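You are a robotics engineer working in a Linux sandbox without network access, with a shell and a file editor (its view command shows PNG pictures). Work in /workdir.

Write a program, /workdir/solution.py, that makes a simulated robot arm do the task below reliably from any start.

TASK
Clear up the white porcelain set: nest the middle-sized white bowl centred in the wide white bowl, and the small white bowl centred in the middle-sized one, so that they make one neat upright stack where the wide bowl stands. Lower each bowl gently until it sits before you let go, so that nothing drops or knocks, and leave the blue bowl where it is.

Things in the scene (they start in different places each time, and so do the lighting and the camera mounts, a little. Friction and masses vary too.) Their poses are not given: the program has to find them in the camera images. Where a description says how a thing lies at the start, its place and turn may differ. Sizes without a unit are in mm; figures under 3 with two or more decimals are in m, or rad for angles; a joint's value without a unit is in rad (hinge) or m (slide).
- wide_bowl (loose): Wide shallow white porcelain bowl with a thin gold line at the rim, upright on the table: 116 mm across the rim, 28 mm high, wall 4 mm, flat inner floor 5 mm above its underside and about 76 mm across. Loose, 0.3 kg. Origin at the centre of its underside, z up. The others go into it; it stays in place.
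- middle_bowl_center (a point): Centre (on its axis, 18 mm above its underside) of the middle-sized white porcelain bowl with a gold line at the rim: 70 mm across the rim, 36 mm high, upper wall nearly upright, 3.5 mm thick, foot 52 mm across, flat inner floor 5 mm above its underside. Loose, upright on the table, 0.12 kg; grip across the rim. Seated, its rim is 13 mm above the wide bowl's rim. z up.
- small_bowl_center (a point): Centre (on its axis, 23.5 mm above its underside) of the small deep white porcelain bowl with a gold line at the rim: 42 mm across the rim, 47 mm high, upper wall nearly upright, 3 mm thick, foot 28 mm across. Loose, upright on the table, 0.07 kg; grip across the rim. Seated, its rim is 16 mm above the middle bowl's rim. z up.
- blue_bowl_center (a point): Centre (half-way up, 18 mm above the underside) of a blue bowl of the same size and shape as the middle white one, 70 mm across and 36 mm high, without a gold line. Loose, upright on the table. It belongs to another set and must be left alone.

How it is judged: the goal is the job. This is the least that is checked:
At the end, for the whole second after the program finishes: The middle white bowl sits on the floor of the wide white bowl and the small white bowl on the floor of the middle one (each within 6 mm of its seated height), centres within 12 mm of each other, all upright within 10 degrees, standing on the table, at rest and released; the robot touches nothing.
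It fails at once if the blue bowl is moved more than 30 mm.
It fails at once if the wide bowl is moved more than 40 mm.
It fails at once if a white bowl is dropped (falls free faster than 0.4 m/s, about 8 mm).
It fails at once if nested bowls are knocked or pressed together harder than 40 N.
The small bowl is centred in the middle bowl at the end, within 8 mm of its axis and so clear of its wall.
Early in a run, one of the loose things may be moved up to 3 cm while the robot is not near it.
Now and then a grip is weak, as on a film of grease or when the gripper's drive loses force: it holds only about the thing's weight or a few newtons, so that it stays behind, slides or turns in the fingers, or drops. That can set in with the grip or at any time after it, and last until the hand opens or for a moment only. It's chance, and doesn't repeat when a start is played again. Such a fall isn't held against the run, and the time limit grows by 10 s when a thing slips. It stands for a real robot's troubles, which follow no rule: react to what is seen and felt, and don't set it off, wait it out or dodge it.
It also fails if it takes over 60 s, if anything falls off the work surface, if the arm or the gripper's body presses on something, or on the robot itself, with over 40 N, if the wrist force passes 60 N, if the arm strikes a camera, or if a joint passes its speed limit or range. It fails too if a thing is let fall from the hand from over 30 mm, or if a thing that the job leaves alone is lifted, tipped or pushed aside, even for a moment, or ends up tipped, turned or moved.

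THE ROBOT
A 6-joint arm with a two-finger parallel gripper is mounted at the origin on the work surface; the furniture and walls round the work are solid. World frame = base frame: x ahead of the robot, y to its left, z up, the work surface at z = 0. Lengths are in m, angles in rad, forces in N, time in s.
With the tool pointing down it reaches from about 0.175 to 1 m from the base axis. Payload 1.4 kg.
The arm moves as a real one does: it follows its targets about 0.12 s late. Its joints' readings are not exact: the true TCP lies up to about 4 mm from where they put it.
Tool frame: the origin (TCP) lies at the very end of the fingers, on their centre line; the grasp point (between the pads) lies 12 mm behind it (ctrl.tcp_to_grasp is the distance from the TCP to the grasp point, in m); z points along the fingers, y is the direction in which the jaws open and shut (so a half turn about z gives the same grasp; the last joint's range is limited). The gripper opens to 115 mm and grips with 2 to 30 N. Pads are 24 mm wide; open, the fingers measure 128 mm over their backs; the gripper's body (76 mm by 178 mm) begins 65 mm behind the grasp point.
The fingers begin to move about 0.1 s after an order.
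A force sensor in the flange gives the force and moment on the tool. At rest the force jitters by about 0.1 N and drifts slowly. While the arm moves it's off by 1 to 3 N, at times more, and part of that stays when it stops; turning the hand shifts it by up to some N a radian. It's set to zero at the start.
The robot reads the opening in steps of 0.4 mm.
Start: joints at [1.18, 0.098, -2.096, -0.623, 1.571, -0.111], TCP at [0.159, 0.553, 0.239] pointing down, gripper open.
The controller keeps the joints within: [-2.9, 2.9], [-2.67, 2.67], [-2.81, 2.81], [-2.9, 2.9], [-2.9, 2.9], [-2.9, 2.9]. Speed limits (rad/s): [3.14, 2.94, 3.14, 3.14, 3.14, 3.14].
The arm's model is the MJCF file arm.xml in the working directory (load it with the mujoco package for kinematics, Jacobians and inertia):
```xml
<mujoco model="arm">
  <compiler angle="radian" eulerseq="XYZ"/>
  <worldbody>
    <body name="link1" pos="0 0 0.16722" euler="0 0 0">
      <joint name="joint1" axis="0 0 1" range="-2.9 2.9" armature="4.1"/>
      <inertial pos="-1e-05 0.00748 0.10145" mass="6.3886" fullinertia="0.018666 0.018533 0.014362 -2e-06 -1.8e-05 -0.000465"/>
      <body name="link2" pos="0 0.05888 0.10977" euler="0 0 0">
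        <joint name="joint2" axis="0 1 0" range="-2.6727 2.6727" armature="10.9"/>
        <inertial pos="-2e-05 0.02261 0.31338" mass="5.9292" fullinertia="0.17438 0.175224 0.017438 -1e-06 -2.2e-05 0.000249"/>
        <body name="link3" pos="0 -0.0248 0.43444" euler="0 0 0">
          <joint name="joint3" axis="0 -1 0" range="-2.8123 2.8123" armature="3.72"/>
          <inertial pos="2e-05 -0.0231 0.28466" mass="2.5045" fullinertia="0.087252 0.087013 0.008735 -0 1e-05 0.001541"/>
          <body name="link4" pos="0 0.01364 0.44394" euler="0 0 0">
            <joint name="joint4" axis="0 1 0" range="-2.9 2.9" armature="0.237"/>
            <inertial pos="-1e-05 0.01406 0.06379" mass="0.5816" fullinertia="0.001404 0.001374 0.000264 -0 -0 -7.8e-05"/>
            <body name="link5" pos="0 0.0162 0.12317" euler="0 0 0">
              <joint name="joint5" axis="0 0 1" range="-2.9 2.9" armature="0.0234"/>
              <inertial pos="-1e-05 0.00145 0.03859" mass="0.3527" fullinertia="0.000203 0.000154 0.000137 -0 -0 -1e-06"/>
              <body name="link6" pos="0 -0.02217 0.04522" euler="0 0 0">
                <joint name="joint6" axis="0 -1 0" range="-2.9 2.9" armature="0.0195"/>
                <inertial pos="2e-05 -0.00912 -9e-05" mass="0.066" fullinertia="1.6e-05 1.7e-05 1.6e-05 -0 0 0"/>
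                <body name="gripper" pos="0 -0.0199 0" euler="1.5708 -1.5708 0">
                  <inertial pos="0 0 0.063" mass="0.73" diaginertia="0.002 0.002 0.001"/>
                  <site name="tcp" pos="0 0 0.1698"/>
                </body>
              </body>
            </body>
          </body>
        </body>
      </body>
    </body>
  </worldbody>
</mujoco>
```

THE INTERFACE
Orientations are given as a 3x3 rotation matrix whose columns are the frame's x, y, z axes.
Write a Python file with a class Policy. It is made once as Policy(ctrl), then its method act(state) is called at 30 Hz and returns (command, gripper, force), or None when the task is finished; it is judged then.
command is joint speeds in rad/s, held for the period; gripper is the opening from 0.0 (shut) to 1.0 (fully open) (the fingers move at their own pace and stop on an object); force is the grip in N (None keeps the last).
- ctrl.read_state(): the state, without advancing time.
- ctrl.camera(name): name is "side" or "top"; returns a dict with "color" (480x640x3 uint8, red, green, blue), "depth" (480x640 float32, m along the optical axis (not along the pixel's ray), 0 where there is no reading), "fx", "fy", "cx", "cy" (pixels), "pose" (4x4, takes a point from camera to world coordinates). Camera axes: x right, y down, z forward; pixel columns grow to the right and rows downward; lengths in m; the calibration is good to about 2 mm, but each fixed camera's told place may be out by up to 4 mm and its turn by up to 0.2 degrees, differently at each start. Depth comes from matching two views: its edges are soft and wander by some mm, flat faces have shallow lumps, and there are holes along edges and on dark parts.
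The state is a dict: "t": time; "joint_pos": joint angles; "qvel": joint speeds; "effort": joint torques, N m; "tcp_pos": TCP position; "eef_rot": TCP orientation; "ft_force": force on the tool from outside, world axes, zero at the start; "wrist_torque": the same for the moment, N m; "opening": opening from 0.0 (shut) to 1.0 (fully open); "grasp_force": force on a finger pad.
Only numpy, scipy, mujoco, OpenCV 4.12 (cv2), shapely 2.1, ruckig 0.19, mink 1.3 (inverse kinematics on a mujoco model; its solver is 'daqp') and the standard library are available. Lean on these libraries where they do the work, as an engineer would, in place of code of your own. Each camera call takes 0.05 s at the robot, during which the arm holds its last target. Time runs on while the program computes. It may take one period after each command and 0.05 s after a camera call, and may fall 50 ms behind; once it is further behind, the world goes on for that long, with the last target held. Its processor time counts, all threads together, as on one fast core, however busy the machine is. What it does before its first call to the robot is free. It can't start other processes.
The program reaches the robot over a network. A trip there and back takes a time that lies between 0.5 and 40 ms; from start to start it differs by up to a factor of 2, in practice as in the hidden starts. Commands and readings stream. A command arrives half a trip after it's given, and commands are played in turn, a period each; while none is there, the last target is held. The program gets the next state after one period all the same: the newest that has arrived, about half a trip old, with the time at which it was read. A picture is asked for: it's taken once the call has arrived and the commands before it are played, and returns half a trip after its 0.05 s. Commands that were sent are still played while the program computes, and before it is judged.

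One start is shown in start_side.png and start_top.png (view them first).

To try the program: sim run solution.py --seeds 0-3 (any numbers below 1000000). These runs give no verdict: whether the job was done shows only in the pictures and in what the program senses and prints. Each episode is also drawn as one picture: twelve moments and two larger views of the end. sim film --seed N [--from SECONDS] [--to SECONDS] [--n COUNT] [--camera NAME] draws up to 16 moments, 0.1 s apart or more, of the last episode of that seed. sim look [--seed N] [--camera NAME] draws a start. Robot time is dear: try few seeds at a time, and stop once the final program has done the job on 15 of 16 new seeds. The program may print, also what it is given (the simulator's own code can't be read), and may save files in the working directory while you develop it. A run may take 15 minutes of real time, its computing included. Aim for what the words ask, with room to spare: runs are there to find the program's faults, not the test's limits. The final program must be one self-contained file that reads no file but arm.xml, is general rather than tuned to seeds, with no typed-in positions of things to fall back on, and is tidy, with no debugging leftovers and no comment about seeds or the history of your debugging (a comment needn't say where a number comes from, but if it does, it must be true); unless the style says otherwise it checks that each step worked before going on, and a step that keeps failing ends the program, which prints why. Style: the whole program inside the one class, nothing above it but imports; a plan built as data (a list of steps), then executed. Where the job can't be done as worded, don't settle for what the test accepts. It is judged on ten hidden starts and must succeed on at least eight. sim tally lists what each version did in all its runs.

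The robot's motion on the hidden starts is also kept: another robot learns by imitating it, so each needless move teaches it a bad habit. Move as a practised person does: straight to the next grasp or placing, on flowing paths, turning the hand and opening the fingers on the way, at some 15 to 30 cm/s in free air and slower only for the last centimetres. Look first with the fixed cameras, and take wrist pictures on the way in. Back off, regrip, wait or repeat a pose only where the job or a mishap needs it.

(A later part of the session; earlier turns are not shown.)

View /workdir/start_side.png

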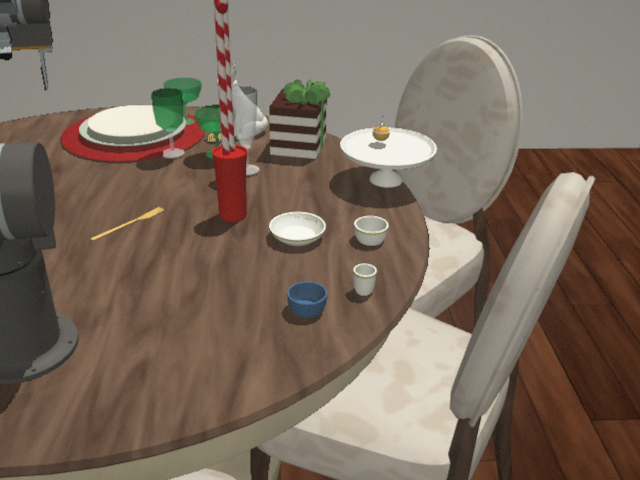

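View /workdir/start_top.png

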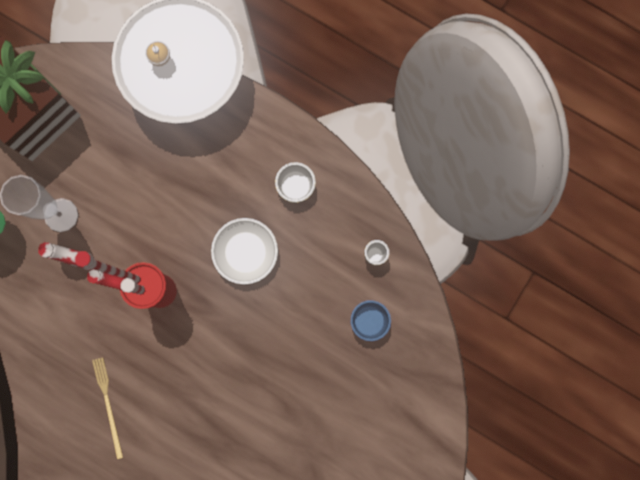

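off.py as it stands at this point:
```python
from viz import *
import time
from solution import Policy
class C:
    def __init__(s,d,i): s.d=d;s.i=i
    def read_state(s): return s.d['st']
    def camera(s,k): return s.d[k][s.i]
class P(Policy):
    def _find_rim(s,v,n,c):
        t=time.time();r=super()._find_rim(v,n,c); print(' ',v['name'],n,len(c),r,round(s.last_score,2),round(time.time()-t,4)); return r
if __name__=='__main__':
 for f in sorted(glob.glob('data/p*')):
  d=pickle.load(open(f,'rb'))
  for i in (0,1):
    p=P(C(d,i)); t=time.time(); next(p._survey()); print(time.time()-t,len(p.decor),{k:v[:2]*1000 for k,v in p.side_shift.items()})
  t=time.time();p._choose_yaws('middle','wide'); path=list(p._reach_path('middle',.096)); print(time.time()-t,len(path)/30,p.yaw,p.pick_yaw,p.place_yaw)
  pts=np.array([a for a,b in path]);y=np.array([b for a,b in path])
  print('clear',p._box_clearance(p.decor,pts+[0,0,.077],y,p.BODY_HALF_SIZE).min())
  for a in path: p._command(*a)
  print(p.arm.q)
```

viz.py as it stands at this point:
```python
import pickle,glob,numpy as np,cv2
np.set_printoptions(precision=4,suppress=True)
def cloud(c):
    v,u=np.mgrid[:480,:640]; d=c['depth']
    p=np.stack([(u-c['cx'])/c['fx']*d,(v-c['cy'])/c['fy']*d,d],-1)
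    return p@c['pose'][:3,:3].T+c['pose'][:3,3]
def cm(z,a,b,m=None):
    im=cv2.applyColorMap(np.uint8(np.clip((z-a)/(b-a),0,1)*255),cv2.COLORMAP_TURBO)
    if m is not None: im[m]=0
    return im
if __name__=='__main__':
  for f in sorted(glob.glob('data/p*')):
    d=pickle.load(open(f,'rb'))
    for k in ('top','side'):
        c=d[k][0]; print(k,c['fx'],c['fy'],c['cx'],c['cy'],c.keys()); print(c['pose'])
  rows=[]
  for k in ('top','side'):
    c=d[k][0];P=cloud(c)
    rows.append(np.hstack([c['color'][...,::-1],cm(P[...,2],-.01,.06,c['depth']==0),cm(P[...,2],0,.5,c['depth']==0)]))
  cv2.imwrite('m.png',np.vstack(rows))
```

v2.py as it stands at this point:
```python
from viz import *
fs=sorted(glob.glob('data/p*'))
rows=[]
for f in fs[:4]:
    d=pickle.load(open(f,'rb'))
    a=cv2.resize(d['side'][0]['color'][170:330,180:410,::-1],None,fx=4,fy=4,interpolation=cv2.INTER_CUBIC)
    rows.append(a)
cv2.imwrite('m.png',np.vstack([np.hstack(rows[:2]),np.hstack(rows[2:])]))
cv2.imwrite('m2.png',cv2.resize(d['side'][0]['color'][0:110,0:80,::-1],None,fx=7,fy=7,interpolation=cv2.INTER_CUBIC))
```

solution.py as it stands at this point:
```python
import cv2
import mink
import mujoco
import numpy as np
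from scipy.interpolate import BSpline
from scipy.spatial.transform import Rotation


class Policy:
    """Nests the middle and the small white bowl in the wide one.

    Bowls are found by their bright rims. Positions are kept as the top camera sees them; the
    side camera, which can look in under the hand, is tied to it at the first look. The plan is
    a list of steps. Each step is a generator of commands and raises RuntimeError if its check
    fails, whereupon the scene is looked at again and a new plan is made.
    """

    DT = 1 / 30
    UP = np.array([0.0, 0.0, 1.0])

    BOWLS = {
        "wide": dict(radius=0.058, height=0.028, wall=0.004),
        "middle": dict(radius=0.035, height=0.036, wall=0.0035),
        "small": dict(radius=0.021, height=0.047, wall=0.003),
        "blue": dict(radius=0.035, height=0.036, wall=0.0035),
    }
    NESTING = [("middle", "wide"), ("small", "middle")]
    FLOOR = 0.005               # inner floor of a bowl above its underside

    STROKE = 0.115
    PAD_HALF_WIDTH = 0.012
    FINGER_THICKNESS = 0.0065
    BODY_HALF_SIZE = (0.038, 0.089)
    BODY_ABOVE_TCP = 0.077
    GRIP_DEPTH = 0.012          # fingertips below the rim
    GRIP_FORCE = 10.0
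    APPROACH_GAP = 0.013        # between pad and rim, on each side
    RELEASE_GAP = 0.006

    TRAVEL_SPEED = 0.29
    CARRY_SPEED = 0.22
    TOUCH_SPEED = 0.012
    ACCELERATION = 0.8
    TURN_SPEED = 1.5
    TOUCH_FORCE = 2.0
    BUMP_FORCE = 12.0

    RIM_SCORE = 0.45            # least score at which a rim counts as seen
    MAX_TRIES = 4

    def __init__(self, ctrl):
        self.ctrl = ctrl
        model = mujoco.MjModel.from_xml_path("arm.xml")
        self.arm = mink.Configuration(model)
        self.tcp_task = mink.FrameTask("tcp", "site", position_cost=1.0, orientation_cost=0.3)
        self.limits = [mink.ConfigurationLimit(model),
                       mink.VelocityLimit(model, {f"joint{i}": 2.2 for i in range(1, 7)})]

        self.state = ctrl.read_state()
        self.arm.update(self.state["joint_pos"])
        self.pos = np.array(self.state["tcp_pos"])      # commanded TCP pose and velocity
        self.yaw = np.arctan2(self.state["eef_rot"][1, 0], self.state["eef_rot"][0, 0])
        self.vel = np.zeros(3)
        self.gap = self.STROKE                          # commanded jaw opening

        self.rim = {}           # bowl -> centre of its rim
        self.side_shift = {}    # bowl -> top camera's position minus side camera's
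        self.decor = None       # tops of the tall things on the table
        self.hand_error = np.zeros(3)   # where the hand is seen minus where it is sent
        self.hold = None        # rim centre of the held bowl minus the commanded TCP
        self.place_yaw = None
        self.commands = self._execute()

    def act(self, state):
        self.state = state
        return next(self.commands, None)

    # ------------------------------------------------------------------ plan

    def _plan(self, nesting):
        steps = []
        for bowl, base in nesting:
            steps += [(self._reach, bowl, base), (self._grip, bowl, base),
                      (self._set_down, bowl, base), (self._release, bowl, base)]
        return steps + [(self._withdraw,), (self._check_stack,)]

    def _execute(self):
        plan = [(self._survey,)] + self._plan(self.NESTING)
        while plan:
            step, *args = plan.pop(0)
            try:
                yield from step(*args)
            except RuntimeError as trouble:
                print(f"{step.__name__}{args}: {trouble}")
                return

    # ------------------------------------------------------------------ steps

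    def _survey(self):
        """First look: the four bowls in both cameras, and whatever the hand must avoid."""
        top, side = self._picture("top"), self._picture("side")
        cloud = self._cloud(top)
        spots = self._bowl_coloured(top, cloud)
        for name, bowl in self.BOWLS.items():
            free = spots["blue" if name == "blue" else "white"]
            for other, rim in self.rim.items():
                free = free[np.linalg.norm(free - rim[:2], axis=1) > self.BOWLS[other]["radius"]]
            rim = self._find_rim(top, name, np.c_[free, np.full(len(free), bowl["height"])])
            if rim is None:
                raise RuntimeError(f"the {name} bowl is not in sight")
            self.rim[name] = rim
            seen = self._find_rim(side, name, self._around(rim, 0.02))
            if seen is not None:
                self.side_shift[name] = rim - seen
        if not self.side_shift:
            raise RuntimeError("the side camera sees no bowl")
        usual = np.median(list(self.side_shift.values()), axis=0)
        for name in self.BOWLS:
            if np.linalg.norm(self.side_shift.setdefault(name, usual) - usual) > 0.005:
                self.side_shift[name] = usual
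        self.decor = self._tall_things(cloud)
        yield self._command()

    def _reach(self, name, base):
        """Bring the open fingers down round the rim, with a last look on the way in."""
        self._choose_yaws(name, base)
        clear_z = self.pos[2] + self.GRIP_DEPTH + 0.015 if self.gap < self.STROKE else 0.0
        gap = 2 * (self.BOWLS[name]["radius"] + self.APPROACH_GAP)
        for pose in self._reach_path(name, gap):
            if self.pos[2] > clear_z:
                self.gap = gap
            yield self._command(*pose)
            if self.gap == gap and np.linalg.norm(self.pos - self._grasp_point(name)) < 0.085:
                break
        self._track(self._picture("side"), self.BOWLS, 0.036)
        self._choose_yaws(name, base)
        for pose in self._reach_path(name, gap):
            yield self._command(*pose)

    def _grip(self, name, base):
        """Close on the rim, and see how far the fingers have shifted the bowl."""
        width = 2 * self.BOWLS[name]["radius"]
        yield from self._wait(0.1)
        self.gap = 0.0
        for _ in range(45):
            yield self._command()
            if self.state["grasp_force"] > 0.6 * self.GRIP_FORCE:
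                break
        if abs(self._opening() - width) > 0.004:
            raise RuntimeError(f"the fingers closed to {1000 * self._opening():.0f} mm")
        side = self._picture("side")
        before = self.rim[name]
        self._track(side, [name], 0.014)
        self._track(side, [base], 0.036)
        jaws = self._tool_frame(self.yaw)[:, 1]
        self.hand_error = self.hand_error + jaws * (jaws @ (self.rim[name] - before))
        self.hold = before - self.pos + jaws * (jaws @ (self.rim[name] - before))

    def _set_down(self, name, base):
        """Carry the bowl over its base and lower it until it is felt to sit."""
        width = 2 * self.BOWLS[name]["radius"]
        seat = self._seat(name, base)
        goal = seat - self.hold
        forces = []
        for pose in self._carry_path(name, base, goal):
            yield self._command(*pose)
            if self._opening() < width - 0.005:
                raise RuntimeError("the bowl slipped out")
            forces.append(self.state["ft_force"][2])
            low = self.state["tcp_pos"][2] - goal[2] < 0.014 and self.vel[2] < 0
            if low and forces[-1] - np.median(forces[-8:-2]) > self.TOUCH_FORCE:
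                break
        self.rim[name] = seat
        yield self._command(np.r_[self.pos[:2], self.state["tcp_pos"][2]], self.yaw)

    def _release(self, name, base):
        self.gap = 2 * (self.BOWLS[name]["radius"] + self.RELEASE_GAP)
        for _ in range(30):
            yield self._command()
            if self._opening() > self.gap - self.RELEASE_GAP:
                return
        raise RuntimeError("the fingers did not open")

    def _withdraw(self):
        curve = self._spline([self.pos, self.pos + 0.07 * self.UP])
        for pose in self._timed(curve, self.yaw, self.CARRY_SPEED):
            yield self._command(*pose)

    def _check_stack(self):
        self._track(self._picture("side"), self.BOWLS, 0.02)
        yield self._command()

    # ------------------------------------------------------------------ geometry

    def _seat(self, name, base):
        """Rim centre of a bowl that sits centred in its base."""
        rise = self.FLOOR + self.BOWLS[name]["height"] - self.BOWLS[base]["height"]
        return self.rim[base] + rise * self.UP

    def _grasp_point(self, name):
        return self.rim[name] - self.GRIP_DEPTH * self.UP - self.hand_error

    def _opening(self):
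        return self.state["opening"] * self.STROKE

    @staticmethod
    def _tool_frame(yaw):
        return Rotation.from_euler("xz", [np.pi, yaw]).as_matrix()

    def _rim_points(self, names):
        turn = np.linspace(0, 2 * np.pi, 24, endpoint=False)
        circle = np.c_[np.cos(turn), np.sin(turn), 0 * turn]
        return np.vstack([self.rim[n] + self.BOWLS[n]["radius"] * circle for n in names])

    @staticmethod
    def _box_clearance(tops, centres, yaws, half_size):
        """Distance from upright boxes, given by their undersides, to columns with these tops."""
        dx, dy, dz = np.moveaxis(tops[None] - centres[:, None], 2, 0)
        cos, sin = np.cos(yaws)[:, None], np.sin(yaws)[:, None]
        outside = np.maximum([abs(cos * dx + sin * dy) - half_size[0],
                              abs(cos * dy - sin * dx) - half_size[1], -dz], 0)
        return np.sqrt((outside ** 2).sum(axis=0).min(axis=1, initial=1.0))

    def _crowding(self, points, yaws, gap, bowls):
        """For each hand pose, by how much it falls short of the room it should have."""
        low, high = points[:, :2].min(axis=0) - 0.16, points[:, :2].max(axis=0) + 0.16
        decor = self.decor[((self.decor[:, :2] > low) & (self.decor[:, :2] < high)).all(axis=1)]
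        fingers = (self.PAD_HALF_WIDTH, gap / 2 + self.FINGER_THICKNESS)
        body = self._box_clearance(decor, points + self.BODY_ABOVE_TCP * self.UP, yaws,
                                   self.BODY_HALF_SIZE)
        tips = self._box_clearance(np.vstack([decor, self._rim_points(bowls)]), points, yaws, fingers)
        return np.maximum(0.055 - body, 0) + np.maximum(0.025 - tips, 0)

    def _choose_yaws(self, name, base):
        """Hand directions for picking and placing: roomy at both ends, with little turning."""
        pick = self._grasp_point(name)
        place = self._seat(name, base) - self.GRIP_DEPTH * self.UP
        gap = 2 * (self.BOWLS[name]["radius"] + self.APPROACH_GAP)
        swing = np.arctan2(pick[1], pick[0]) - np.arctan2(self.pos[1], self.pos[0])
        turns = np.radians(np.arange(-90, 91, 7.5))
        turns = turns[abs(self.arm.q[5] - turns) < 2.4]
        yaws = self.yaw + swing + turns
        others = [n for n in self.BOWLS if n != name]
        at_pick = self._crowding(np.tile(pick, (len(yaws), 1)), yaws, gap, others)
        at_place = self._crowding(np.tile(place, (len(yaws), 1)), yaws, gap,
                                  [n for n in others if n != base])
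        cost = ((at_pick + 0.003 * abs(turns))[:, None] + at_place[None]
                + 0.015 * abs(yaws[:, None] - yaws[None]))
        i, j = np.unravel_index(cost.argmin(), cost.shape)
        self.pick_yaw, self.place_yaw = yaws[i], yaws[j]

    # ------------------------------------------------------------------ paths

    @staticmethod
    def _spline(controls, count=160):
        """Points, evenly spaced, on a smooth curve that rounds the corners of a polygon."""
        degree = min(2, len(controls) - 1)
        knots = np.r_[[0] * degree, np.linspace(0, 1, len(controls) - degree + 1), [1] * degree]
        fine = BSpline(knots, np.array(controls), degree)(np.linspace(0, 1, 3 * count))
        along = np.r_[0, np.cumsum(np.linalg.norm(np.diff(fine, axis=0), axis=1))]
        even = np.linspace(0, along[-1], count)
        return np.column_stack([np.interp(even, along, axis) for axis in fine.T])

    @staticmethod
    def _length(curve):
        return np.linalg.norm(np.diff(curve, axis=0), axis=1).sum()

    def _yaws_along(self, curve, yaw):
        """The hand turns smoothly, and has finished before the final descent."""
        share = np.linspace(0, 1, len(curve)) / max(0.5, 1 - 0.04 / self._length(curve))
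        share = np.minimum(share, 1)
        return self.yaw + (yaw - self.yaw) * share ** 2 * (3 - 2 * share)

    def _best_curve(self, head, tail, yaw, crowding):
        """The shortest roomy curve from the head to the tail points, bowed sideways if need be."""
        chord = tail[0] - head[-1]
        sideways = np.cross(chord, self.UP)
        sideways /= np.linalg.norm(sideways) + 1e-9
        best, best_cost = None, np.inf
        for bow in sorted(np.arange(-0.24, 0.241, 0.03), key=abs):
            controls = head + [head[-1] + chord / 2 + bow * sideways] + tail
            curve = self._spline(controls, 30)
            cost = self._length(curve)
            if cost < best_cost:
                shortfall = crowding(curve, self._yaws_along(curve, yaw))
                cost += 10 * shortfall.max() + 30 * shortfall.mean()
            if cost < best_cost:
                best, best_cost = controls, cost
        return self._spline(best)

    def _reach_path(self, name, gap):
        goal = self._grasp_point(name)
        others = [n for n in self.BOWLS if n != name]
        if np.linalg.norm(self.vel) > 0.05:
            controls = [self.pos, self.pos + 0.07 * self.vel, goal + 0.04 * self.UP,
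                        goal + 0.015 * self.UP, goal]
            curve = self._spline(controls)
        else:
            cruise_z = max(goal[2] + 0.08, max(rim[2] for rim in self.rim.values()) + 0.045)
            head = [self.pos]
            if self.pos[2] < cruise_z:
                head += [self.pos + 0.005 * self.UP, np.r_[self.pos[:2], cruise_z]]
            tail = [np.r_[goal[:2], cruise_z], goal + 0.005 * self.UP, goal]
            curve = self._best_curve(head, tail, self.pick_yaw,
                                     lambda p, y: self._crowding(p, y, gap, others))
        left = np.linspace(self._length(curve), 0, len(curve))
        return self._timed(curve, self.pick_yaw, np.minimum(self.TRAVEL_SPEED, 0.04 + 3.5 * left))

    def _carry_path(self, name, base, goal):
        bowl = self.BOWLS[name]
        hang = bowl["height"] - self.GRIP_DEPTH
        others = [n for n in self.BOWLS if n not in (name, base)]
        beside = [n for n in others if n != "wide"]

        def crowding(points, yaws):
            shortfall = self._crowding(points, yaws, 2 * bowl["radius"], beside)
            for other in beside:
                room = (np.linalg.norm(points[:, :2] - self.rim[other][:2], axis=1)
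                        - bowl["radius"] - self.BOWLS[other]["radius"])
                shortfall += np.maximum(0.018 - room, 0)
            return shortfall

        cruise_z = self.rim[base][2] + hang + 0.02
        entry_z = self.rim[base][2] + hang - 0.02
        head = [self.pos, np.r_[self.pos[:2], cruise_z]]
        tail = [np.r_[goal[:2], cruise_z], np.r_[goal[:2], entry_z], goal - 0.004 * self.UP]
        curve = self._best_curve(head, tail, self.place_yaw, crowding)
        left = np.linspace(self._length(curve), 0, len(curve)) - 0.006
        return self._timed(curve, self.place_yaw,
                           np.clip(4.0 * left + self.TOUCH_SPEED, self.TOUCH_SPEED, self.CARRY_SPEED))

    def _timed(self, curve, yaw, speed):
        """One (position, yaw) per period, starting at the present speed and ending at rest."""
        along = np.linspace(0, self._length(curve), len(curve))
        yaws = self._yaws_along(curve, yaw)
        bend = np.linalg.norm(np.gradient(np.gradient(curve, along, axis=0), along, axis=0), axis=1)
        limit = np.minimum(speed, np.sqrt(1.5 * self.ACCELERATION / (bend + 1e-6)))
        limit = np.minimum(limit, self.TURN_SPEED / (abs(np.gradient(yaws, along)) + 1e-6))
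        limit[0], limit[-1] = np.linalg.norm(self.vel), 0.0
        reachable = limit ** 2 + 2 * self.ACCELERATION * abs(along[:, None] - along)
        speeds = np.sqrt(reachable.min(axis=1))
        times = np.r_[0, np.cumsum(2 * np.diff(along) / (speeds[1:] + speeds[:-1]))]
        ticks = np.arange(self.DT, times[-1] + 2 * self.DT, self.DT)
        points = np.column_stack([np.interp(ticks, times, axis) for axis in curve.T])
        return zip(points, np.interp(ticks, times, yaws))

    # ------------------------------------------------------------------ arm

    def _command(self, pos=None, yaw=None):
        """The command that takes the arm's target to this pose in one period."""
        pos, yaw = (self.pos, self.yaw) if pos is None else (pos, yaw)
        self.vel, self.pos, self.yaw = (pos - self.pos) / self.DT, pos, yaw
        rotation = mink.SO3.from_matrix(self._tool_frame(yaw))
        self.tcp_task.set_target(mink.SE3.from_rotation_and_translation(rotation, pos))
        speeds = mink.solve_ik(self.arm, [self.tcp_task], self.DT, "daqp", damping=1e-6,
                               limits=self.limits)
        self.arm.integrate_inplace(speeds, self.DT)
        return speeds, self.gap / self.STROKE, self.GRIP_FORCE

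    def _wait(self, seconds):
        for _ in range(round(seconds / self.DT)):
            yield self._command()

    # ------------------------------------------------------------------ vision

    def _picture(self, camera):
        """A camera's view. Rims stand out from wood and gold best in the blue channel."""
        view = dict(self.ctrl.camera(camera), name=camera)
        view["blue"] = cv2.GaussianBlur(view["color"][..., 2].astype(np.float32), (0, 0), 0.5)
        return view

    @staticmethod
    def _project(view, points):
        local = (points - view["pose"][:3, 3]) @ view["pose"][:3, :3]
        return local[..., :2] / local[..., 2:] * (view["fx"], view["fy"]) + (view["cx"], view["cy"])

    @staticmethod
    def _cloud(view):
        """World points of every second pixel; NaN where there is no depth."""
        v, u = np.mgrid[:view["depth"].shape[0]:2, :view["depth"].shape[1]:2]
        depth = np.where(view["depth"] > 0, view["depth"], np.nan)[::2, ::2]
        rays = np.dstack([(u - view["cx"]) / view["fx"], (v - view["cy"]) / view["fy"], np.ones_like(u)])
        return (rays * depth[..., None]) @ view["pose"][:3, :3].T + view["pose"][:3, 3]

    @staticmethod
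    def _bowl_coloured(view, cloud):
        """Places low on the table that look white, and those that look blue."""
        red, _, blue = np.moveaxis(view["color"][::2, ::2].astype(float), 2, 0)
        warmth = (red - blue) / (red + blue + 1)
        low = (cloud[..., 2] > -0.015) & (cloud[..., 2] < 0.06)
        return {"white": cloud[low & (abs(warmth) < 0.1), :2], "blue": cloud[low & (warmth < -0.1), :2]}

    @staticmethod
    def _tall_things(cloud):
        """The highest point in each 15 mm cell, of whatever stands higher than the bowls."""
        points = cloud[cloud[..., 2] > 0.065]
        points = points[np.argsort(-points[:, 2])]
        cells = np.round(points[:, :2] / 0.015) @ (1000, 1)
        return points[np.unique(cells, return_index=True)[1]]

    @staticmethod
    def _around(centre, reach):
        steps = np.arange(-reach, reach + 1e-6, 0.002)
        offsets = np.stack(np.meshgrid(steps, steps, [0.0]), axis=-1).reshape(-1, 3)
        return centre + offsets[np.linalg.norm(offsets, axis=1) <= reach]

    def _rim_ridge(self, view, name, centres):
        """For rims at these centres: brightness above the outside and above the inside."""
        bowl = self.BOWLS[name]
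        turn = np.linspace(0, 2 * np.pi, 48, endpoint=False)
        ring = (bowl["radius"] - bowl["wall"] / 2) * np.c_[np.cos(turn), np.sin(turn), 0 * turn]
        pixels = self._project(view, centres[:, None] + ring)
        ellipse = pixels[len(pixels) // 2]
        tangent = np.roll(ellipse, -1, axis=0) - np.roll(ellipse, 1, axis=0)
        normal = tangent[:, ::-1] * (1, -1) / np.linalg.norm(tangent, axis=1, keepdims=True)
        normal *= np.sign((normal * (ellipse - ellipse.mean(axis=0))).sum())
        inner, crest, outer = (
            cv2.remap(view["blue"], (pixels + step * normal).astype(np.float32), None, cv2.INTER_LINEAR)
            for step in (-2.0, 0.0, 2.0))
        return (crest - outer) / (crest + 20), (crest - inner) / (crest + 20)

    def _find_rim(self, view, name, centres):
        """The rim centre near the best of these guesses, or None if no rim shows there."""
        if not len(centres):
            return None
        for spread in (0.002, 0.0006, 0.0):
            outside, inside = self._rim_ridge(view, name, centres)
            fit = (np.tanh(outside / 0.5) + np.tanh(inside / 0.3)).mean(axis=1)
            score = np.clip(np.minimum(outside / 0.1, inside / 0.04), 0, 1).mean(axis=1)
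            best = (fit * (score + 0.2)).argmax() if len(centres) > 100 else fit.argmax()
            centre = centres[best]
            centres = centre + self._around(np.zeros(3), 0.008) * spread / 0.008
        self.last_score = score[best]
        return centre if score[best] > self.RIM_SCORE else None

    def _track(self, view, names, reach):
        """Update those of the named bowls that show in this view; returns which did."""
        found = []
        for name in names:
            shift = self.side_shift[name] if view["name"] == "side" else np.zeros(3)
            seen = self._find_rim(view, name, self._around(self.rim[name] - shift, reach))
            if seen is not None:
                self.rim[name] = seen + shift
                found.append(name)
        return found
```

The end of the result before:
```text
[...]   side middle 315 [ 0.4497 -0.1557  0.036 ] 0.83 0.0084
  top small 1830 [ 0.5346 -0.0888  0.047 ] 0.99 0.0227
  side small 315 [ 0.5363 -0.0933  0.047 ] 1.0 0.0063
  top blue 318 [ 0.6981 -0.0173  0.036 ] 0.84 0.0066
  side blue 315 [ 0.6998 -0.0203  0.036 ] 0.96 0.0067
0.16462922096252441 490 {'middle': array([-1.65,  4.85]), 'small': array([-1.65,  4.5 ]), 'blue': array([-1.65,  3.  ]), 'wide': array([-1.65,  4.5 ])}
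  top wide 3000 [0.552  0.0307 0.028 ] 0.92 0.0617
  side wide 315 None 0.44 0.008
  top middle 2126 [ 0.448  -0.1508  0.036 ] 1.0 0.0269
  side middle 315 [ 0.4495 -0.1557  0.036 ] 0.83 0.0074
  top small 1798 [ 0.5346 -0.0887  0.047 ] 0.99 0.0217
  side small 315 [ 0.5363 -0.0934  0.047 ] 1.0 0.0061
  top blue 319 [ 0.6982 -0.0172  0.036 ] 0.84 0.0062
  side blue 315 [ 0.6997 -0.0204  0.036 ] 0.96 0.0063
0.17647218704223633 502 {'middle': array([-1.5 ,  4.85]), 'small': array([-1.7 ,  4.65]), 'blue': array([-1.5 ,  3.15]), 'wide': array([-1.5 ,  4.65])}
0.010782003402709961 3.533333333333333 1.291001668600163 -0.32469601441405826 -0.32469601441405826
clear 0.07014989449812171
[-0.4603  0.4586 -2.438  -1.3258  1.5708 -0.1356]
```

```bash
cd /workdir; cat > off2.py <<'E'
from off import *
ims=[]
for f in sorted(glob.glob('data/p*')):
  d=pickle.load(open(f,'rb'))
  p=Policy(C(d,1)); next(p._survey())
  p._choose_yaws('middle','wide'); path=list(p._reach_path('middle',.096))
  im=np.zeros((800,900,3),np.uint8); px=lambda q:(int((.65-q[1])*800),int((1.-q[0])*800))
  for q in p.decor: cv2.circle(im,px(q),4,cm(q[2:][None],0,.6)[0,0].tolist(),-1)
  for n,r in p.rim.items(): cv2.circle(im,px(r),int(p.BOWLS[n]['radius']*800),(255,255,255))
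  for a,y in path[::4]:
    R=p._tool_frame(y); cv2.polylines(im,[np.array([px(a+R@[i*.038,j*.089,0]) for i,j in((1,1),(1,-1),(-1,-1),(-1,1))])],True,cm(a[2:][None]+.077,0,.6)[0,0].tolist())
  ims.append(im)
cv2.imwrite('m.png',np.vstack([np.hstack(ims[:2]),np.hstack(ims[2:4])]))
E
python off2.py
```

View /workdir/m.png

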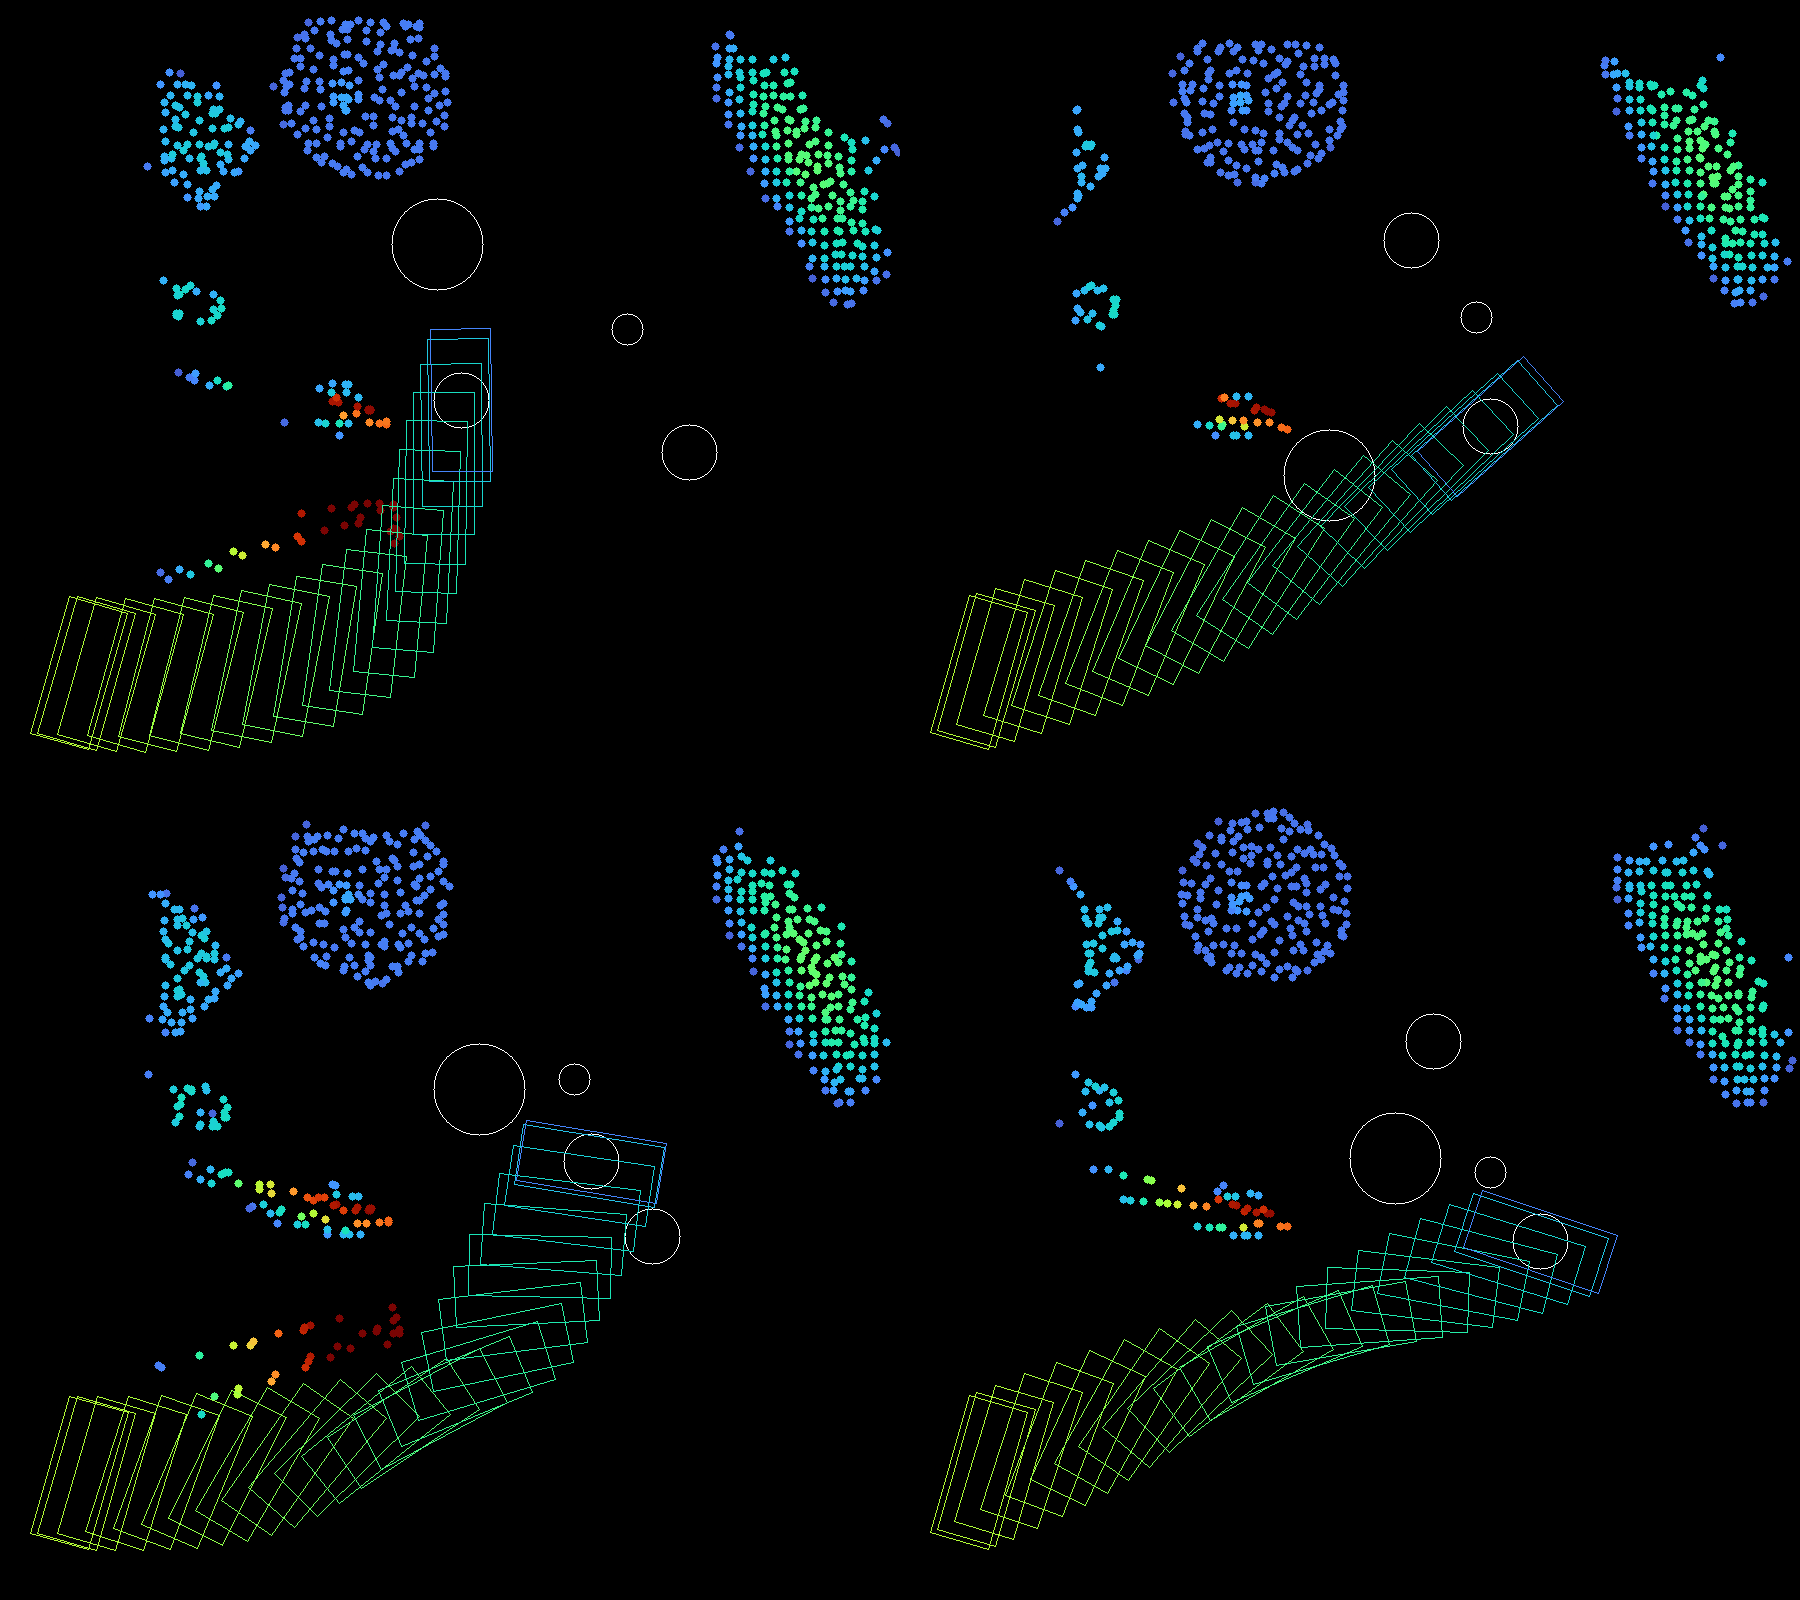

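```bash
cd /workdir; cat > v2.py <<'E'
from viz import *
fs=sorted(glob.glob('data/p*'))
rows=[]
for f in fs[:4]:
    d=pickle.load(open(f,'rb'))
    c=d['top'][0];P=cloud(c)
    rows.append(np.hstack([c['color'][240:,:120,::-1],cm(P[...,2],0,1.,c['depth']==0)[240:,:120]]))
    Q=P[330:,:60][c['depth'][330:,:60]>0];Q=Q[Q[:,2]>.5]
    if len(Q):print(len(Q),np.percentile(Q,[0,10,50,90,100],axis=0))
cv2.imwrite('m.png',cv2.resize(np.hstack(rows),None,fx=2,fy=2))
E
python v2.py; sim look --seed 1 --camera foo; sim film --seed 1 --n 2
```

View /workdir/m.png

```text
729 [[0.3181 0.1489 0.5259]
 [0.3256 0.1504 0.8284]
 [0.3398 0.1535 0.8493]
 [0.3589 0.1582 0.8552]
 [0.3652 0.2862 0.8579]]
551 [[0.2656 0.1483 0.5045]
 [0.326  0.1498 0.7963]
 [0.3402 0.1528 0.8437]
 [0.3619 0.1708 0.8521]
 [0.3666 0.2746 0.8564]]
picture: /workdir/pics/part_0_1.png
refused: cameras: side, top
```

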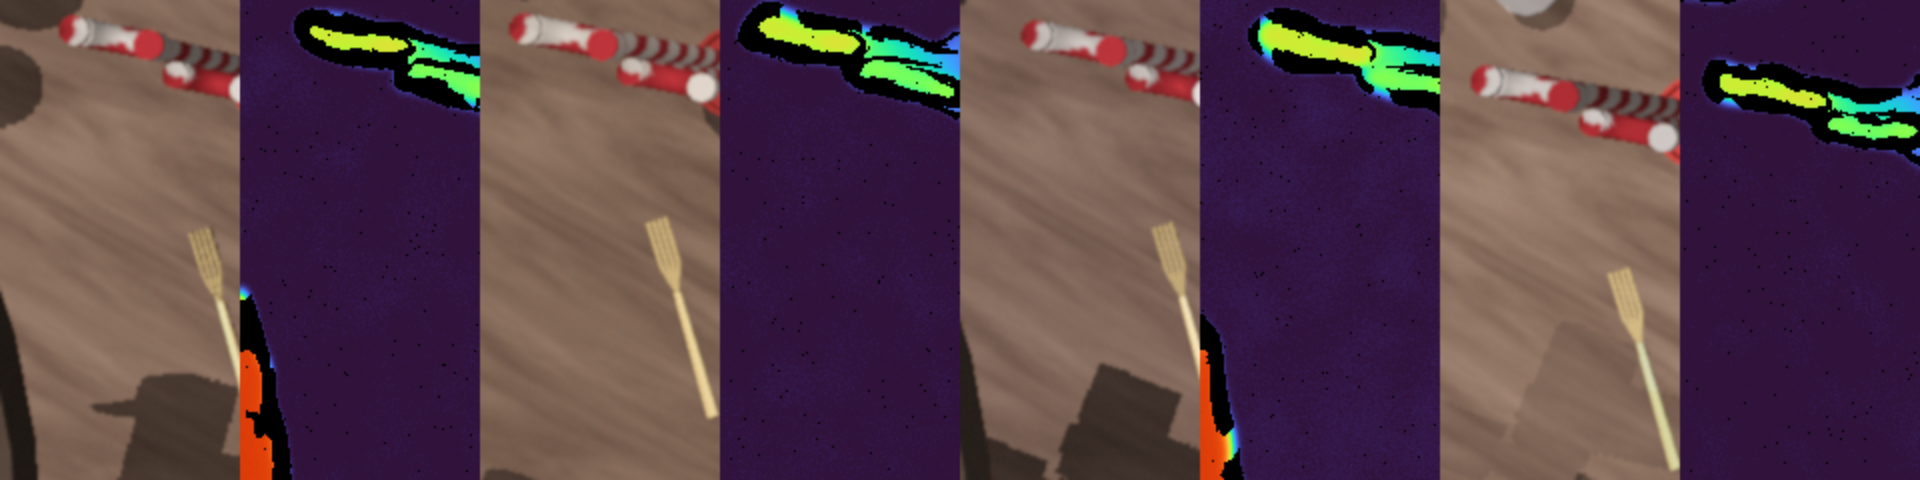

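View /workdir/pics/part_0_1.png

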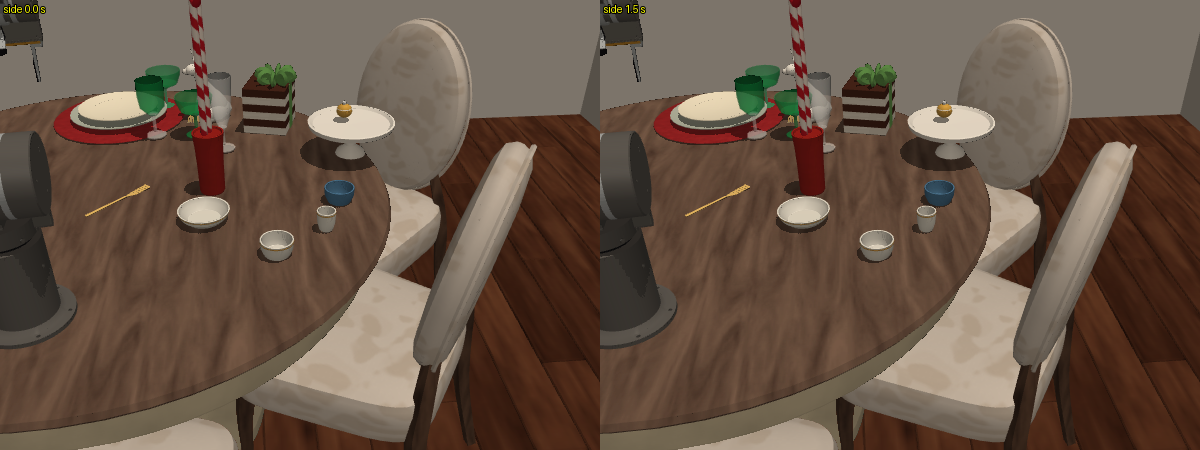

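```bash
cd /workdir; python - <<'E'
s=open('solution.py').read()
s=s.replace('''        points = cloud[cloud[..., 2] > 0.065]
''','''        height = np.nan_to_num(cloud[..., 2], nan=-1.0)
        smeared = cv2.dilate(height, np.ones((3, 3))) - height > 0.03
        points = cloud[(height > 0.065) & (height < 0.6) & ~smeared]
''')
s=s.replace('''        height = np.nan_to_num(cloud[..., 2], nan=-1.0)
        smeared = cv2.dilate(height, np.ones((3, 3))) - height > 0.03
''','''        height = np.nan_to_num(cloud[..., 2], nan=-1.0)
        smeared = cv2.dilate(height, np.ones((9, 9))) - height > 0.04
''')
s=s.replace('''            score = np.clip(np.minimum(outside / 0.1, inside / 0.04), 0, 1).mean(axis=1)
''','''            if name == "wide":          # its shallow wall is about as bright as its rim
                inside = inside + 0.05
            score = np.clip(np.minimum(outside / 0.1, inside / 0.04), 0, 1).mean(axis=1)
''')
s=s.replace('''        self.decor = self._tall''','''        # Both cameras are a little off. The side one is trusted less along its line of sight.
        across = side["pose"][:3, 0] * (1, 1, 0)
        self.hand_error = 0.2 * usual + 0.3 * across * (across @ usual)
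        self.decor = self._tall''')
open('solution.py','w').write(s)
E
cat > devtail.py <<'E'

import pickle as _pk, time as _tm
_Base = Policy
class Policy(_Base):
    def __init__(s, ctrl):
        s.log=[]; s.pics=[]; s.ev=[]
        super().__init__(ctrl)
        for n in [n for n in ('_survey','_reach','_grip','_set_down','_release','_withdraw','_check_stack','_stand_back','_relocate')if hasattr(s,n)]:
            def w(*a,_f=getattr(s,n),_n=n):
                s.say(_n,*a); yield from _f(*a)
            w.__name__=n; setattr(s,n,w)
    def say(s,*a):
        np.set_printoptions(precision=1,suppress=True)
        print(f"{s.state['t']:.2f}",*a); s.ev.append((s.state['t'],a[0]))
    def _picture(s,c):
        v=super()._picture(c); s.pics.append((s.state['t'],dict(v),dict(s.rim),s.pos,s.yaw)); return v
    def _track(s,v,names,*a,**k):
        old=dict(s.rim); r=super()._track(v,names,*a,**k)
        s.say('  track',v['name'],*[f"{n}:{np.round((s.rim[n]-old[n])[:2]*1000,1) if n in r else None}" for n in names]); return r
    def act(s,st):
        t=_tm.process_time(); r=super().act(st)
        s.log.append((st,s.pos,s.yaw,s.gap,_tm.process_time()-t))
        if r is None:
            s.say('end', 'hand_err',s.hand_error*1000,'mid-wide',(s.rim['middle']-s.rim['wide'])*1000,'small-mid',(s.rim['small']-s.rim['middle'])*1000)
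            key=f"{s.pics[0][1]['pose'][0,3]*1e6%10000:04.0f}"
            print('log',key)
            for p in s.pics: p[1].pop('blue',0)
            _pk.dump(dict(log=s.log,pics=s.pics,ev=s.ev,shift=s.side_shift),open(f'logs/{key}.pkl','wb'))
        return r
E
mkdir -p logs; cat > dev.sh <<'E'
cat solution.py devtail.py > dev.py; sim run dev.py --seeds $1
E
python off2.py;  OMP_NUM_THREADS=1 python off.py | grep -E "clear|wide 315"
```

View /workdir/m.png

```text
  side wide 315 [0.6947 0.1125 0.028 ] 0.68 0.004
  side wide 315 [0.6949 0.1126 0.028 ] 0.66 0.0032
clear 0.021410603233851962
  side wide 315 None 0.41 0.0038
  side wide 315 None 0.41 0.0032
clear 0.06985975708703235
  side wide 315 [0.6365 0.0474 0.028 ] 0.48 0.0041
  side wide 315 [0.6363 0.0473 0.028 ] 0.5 0.0038
clear 0.052223941934168655
  side wide 315 [0.5532 0.0271 0.028 ] 0.57 0.004
  side wide 315 [0.5532 0.0269 0.028 ] 0.6 0.0037
clear 0.06983767617277005
```

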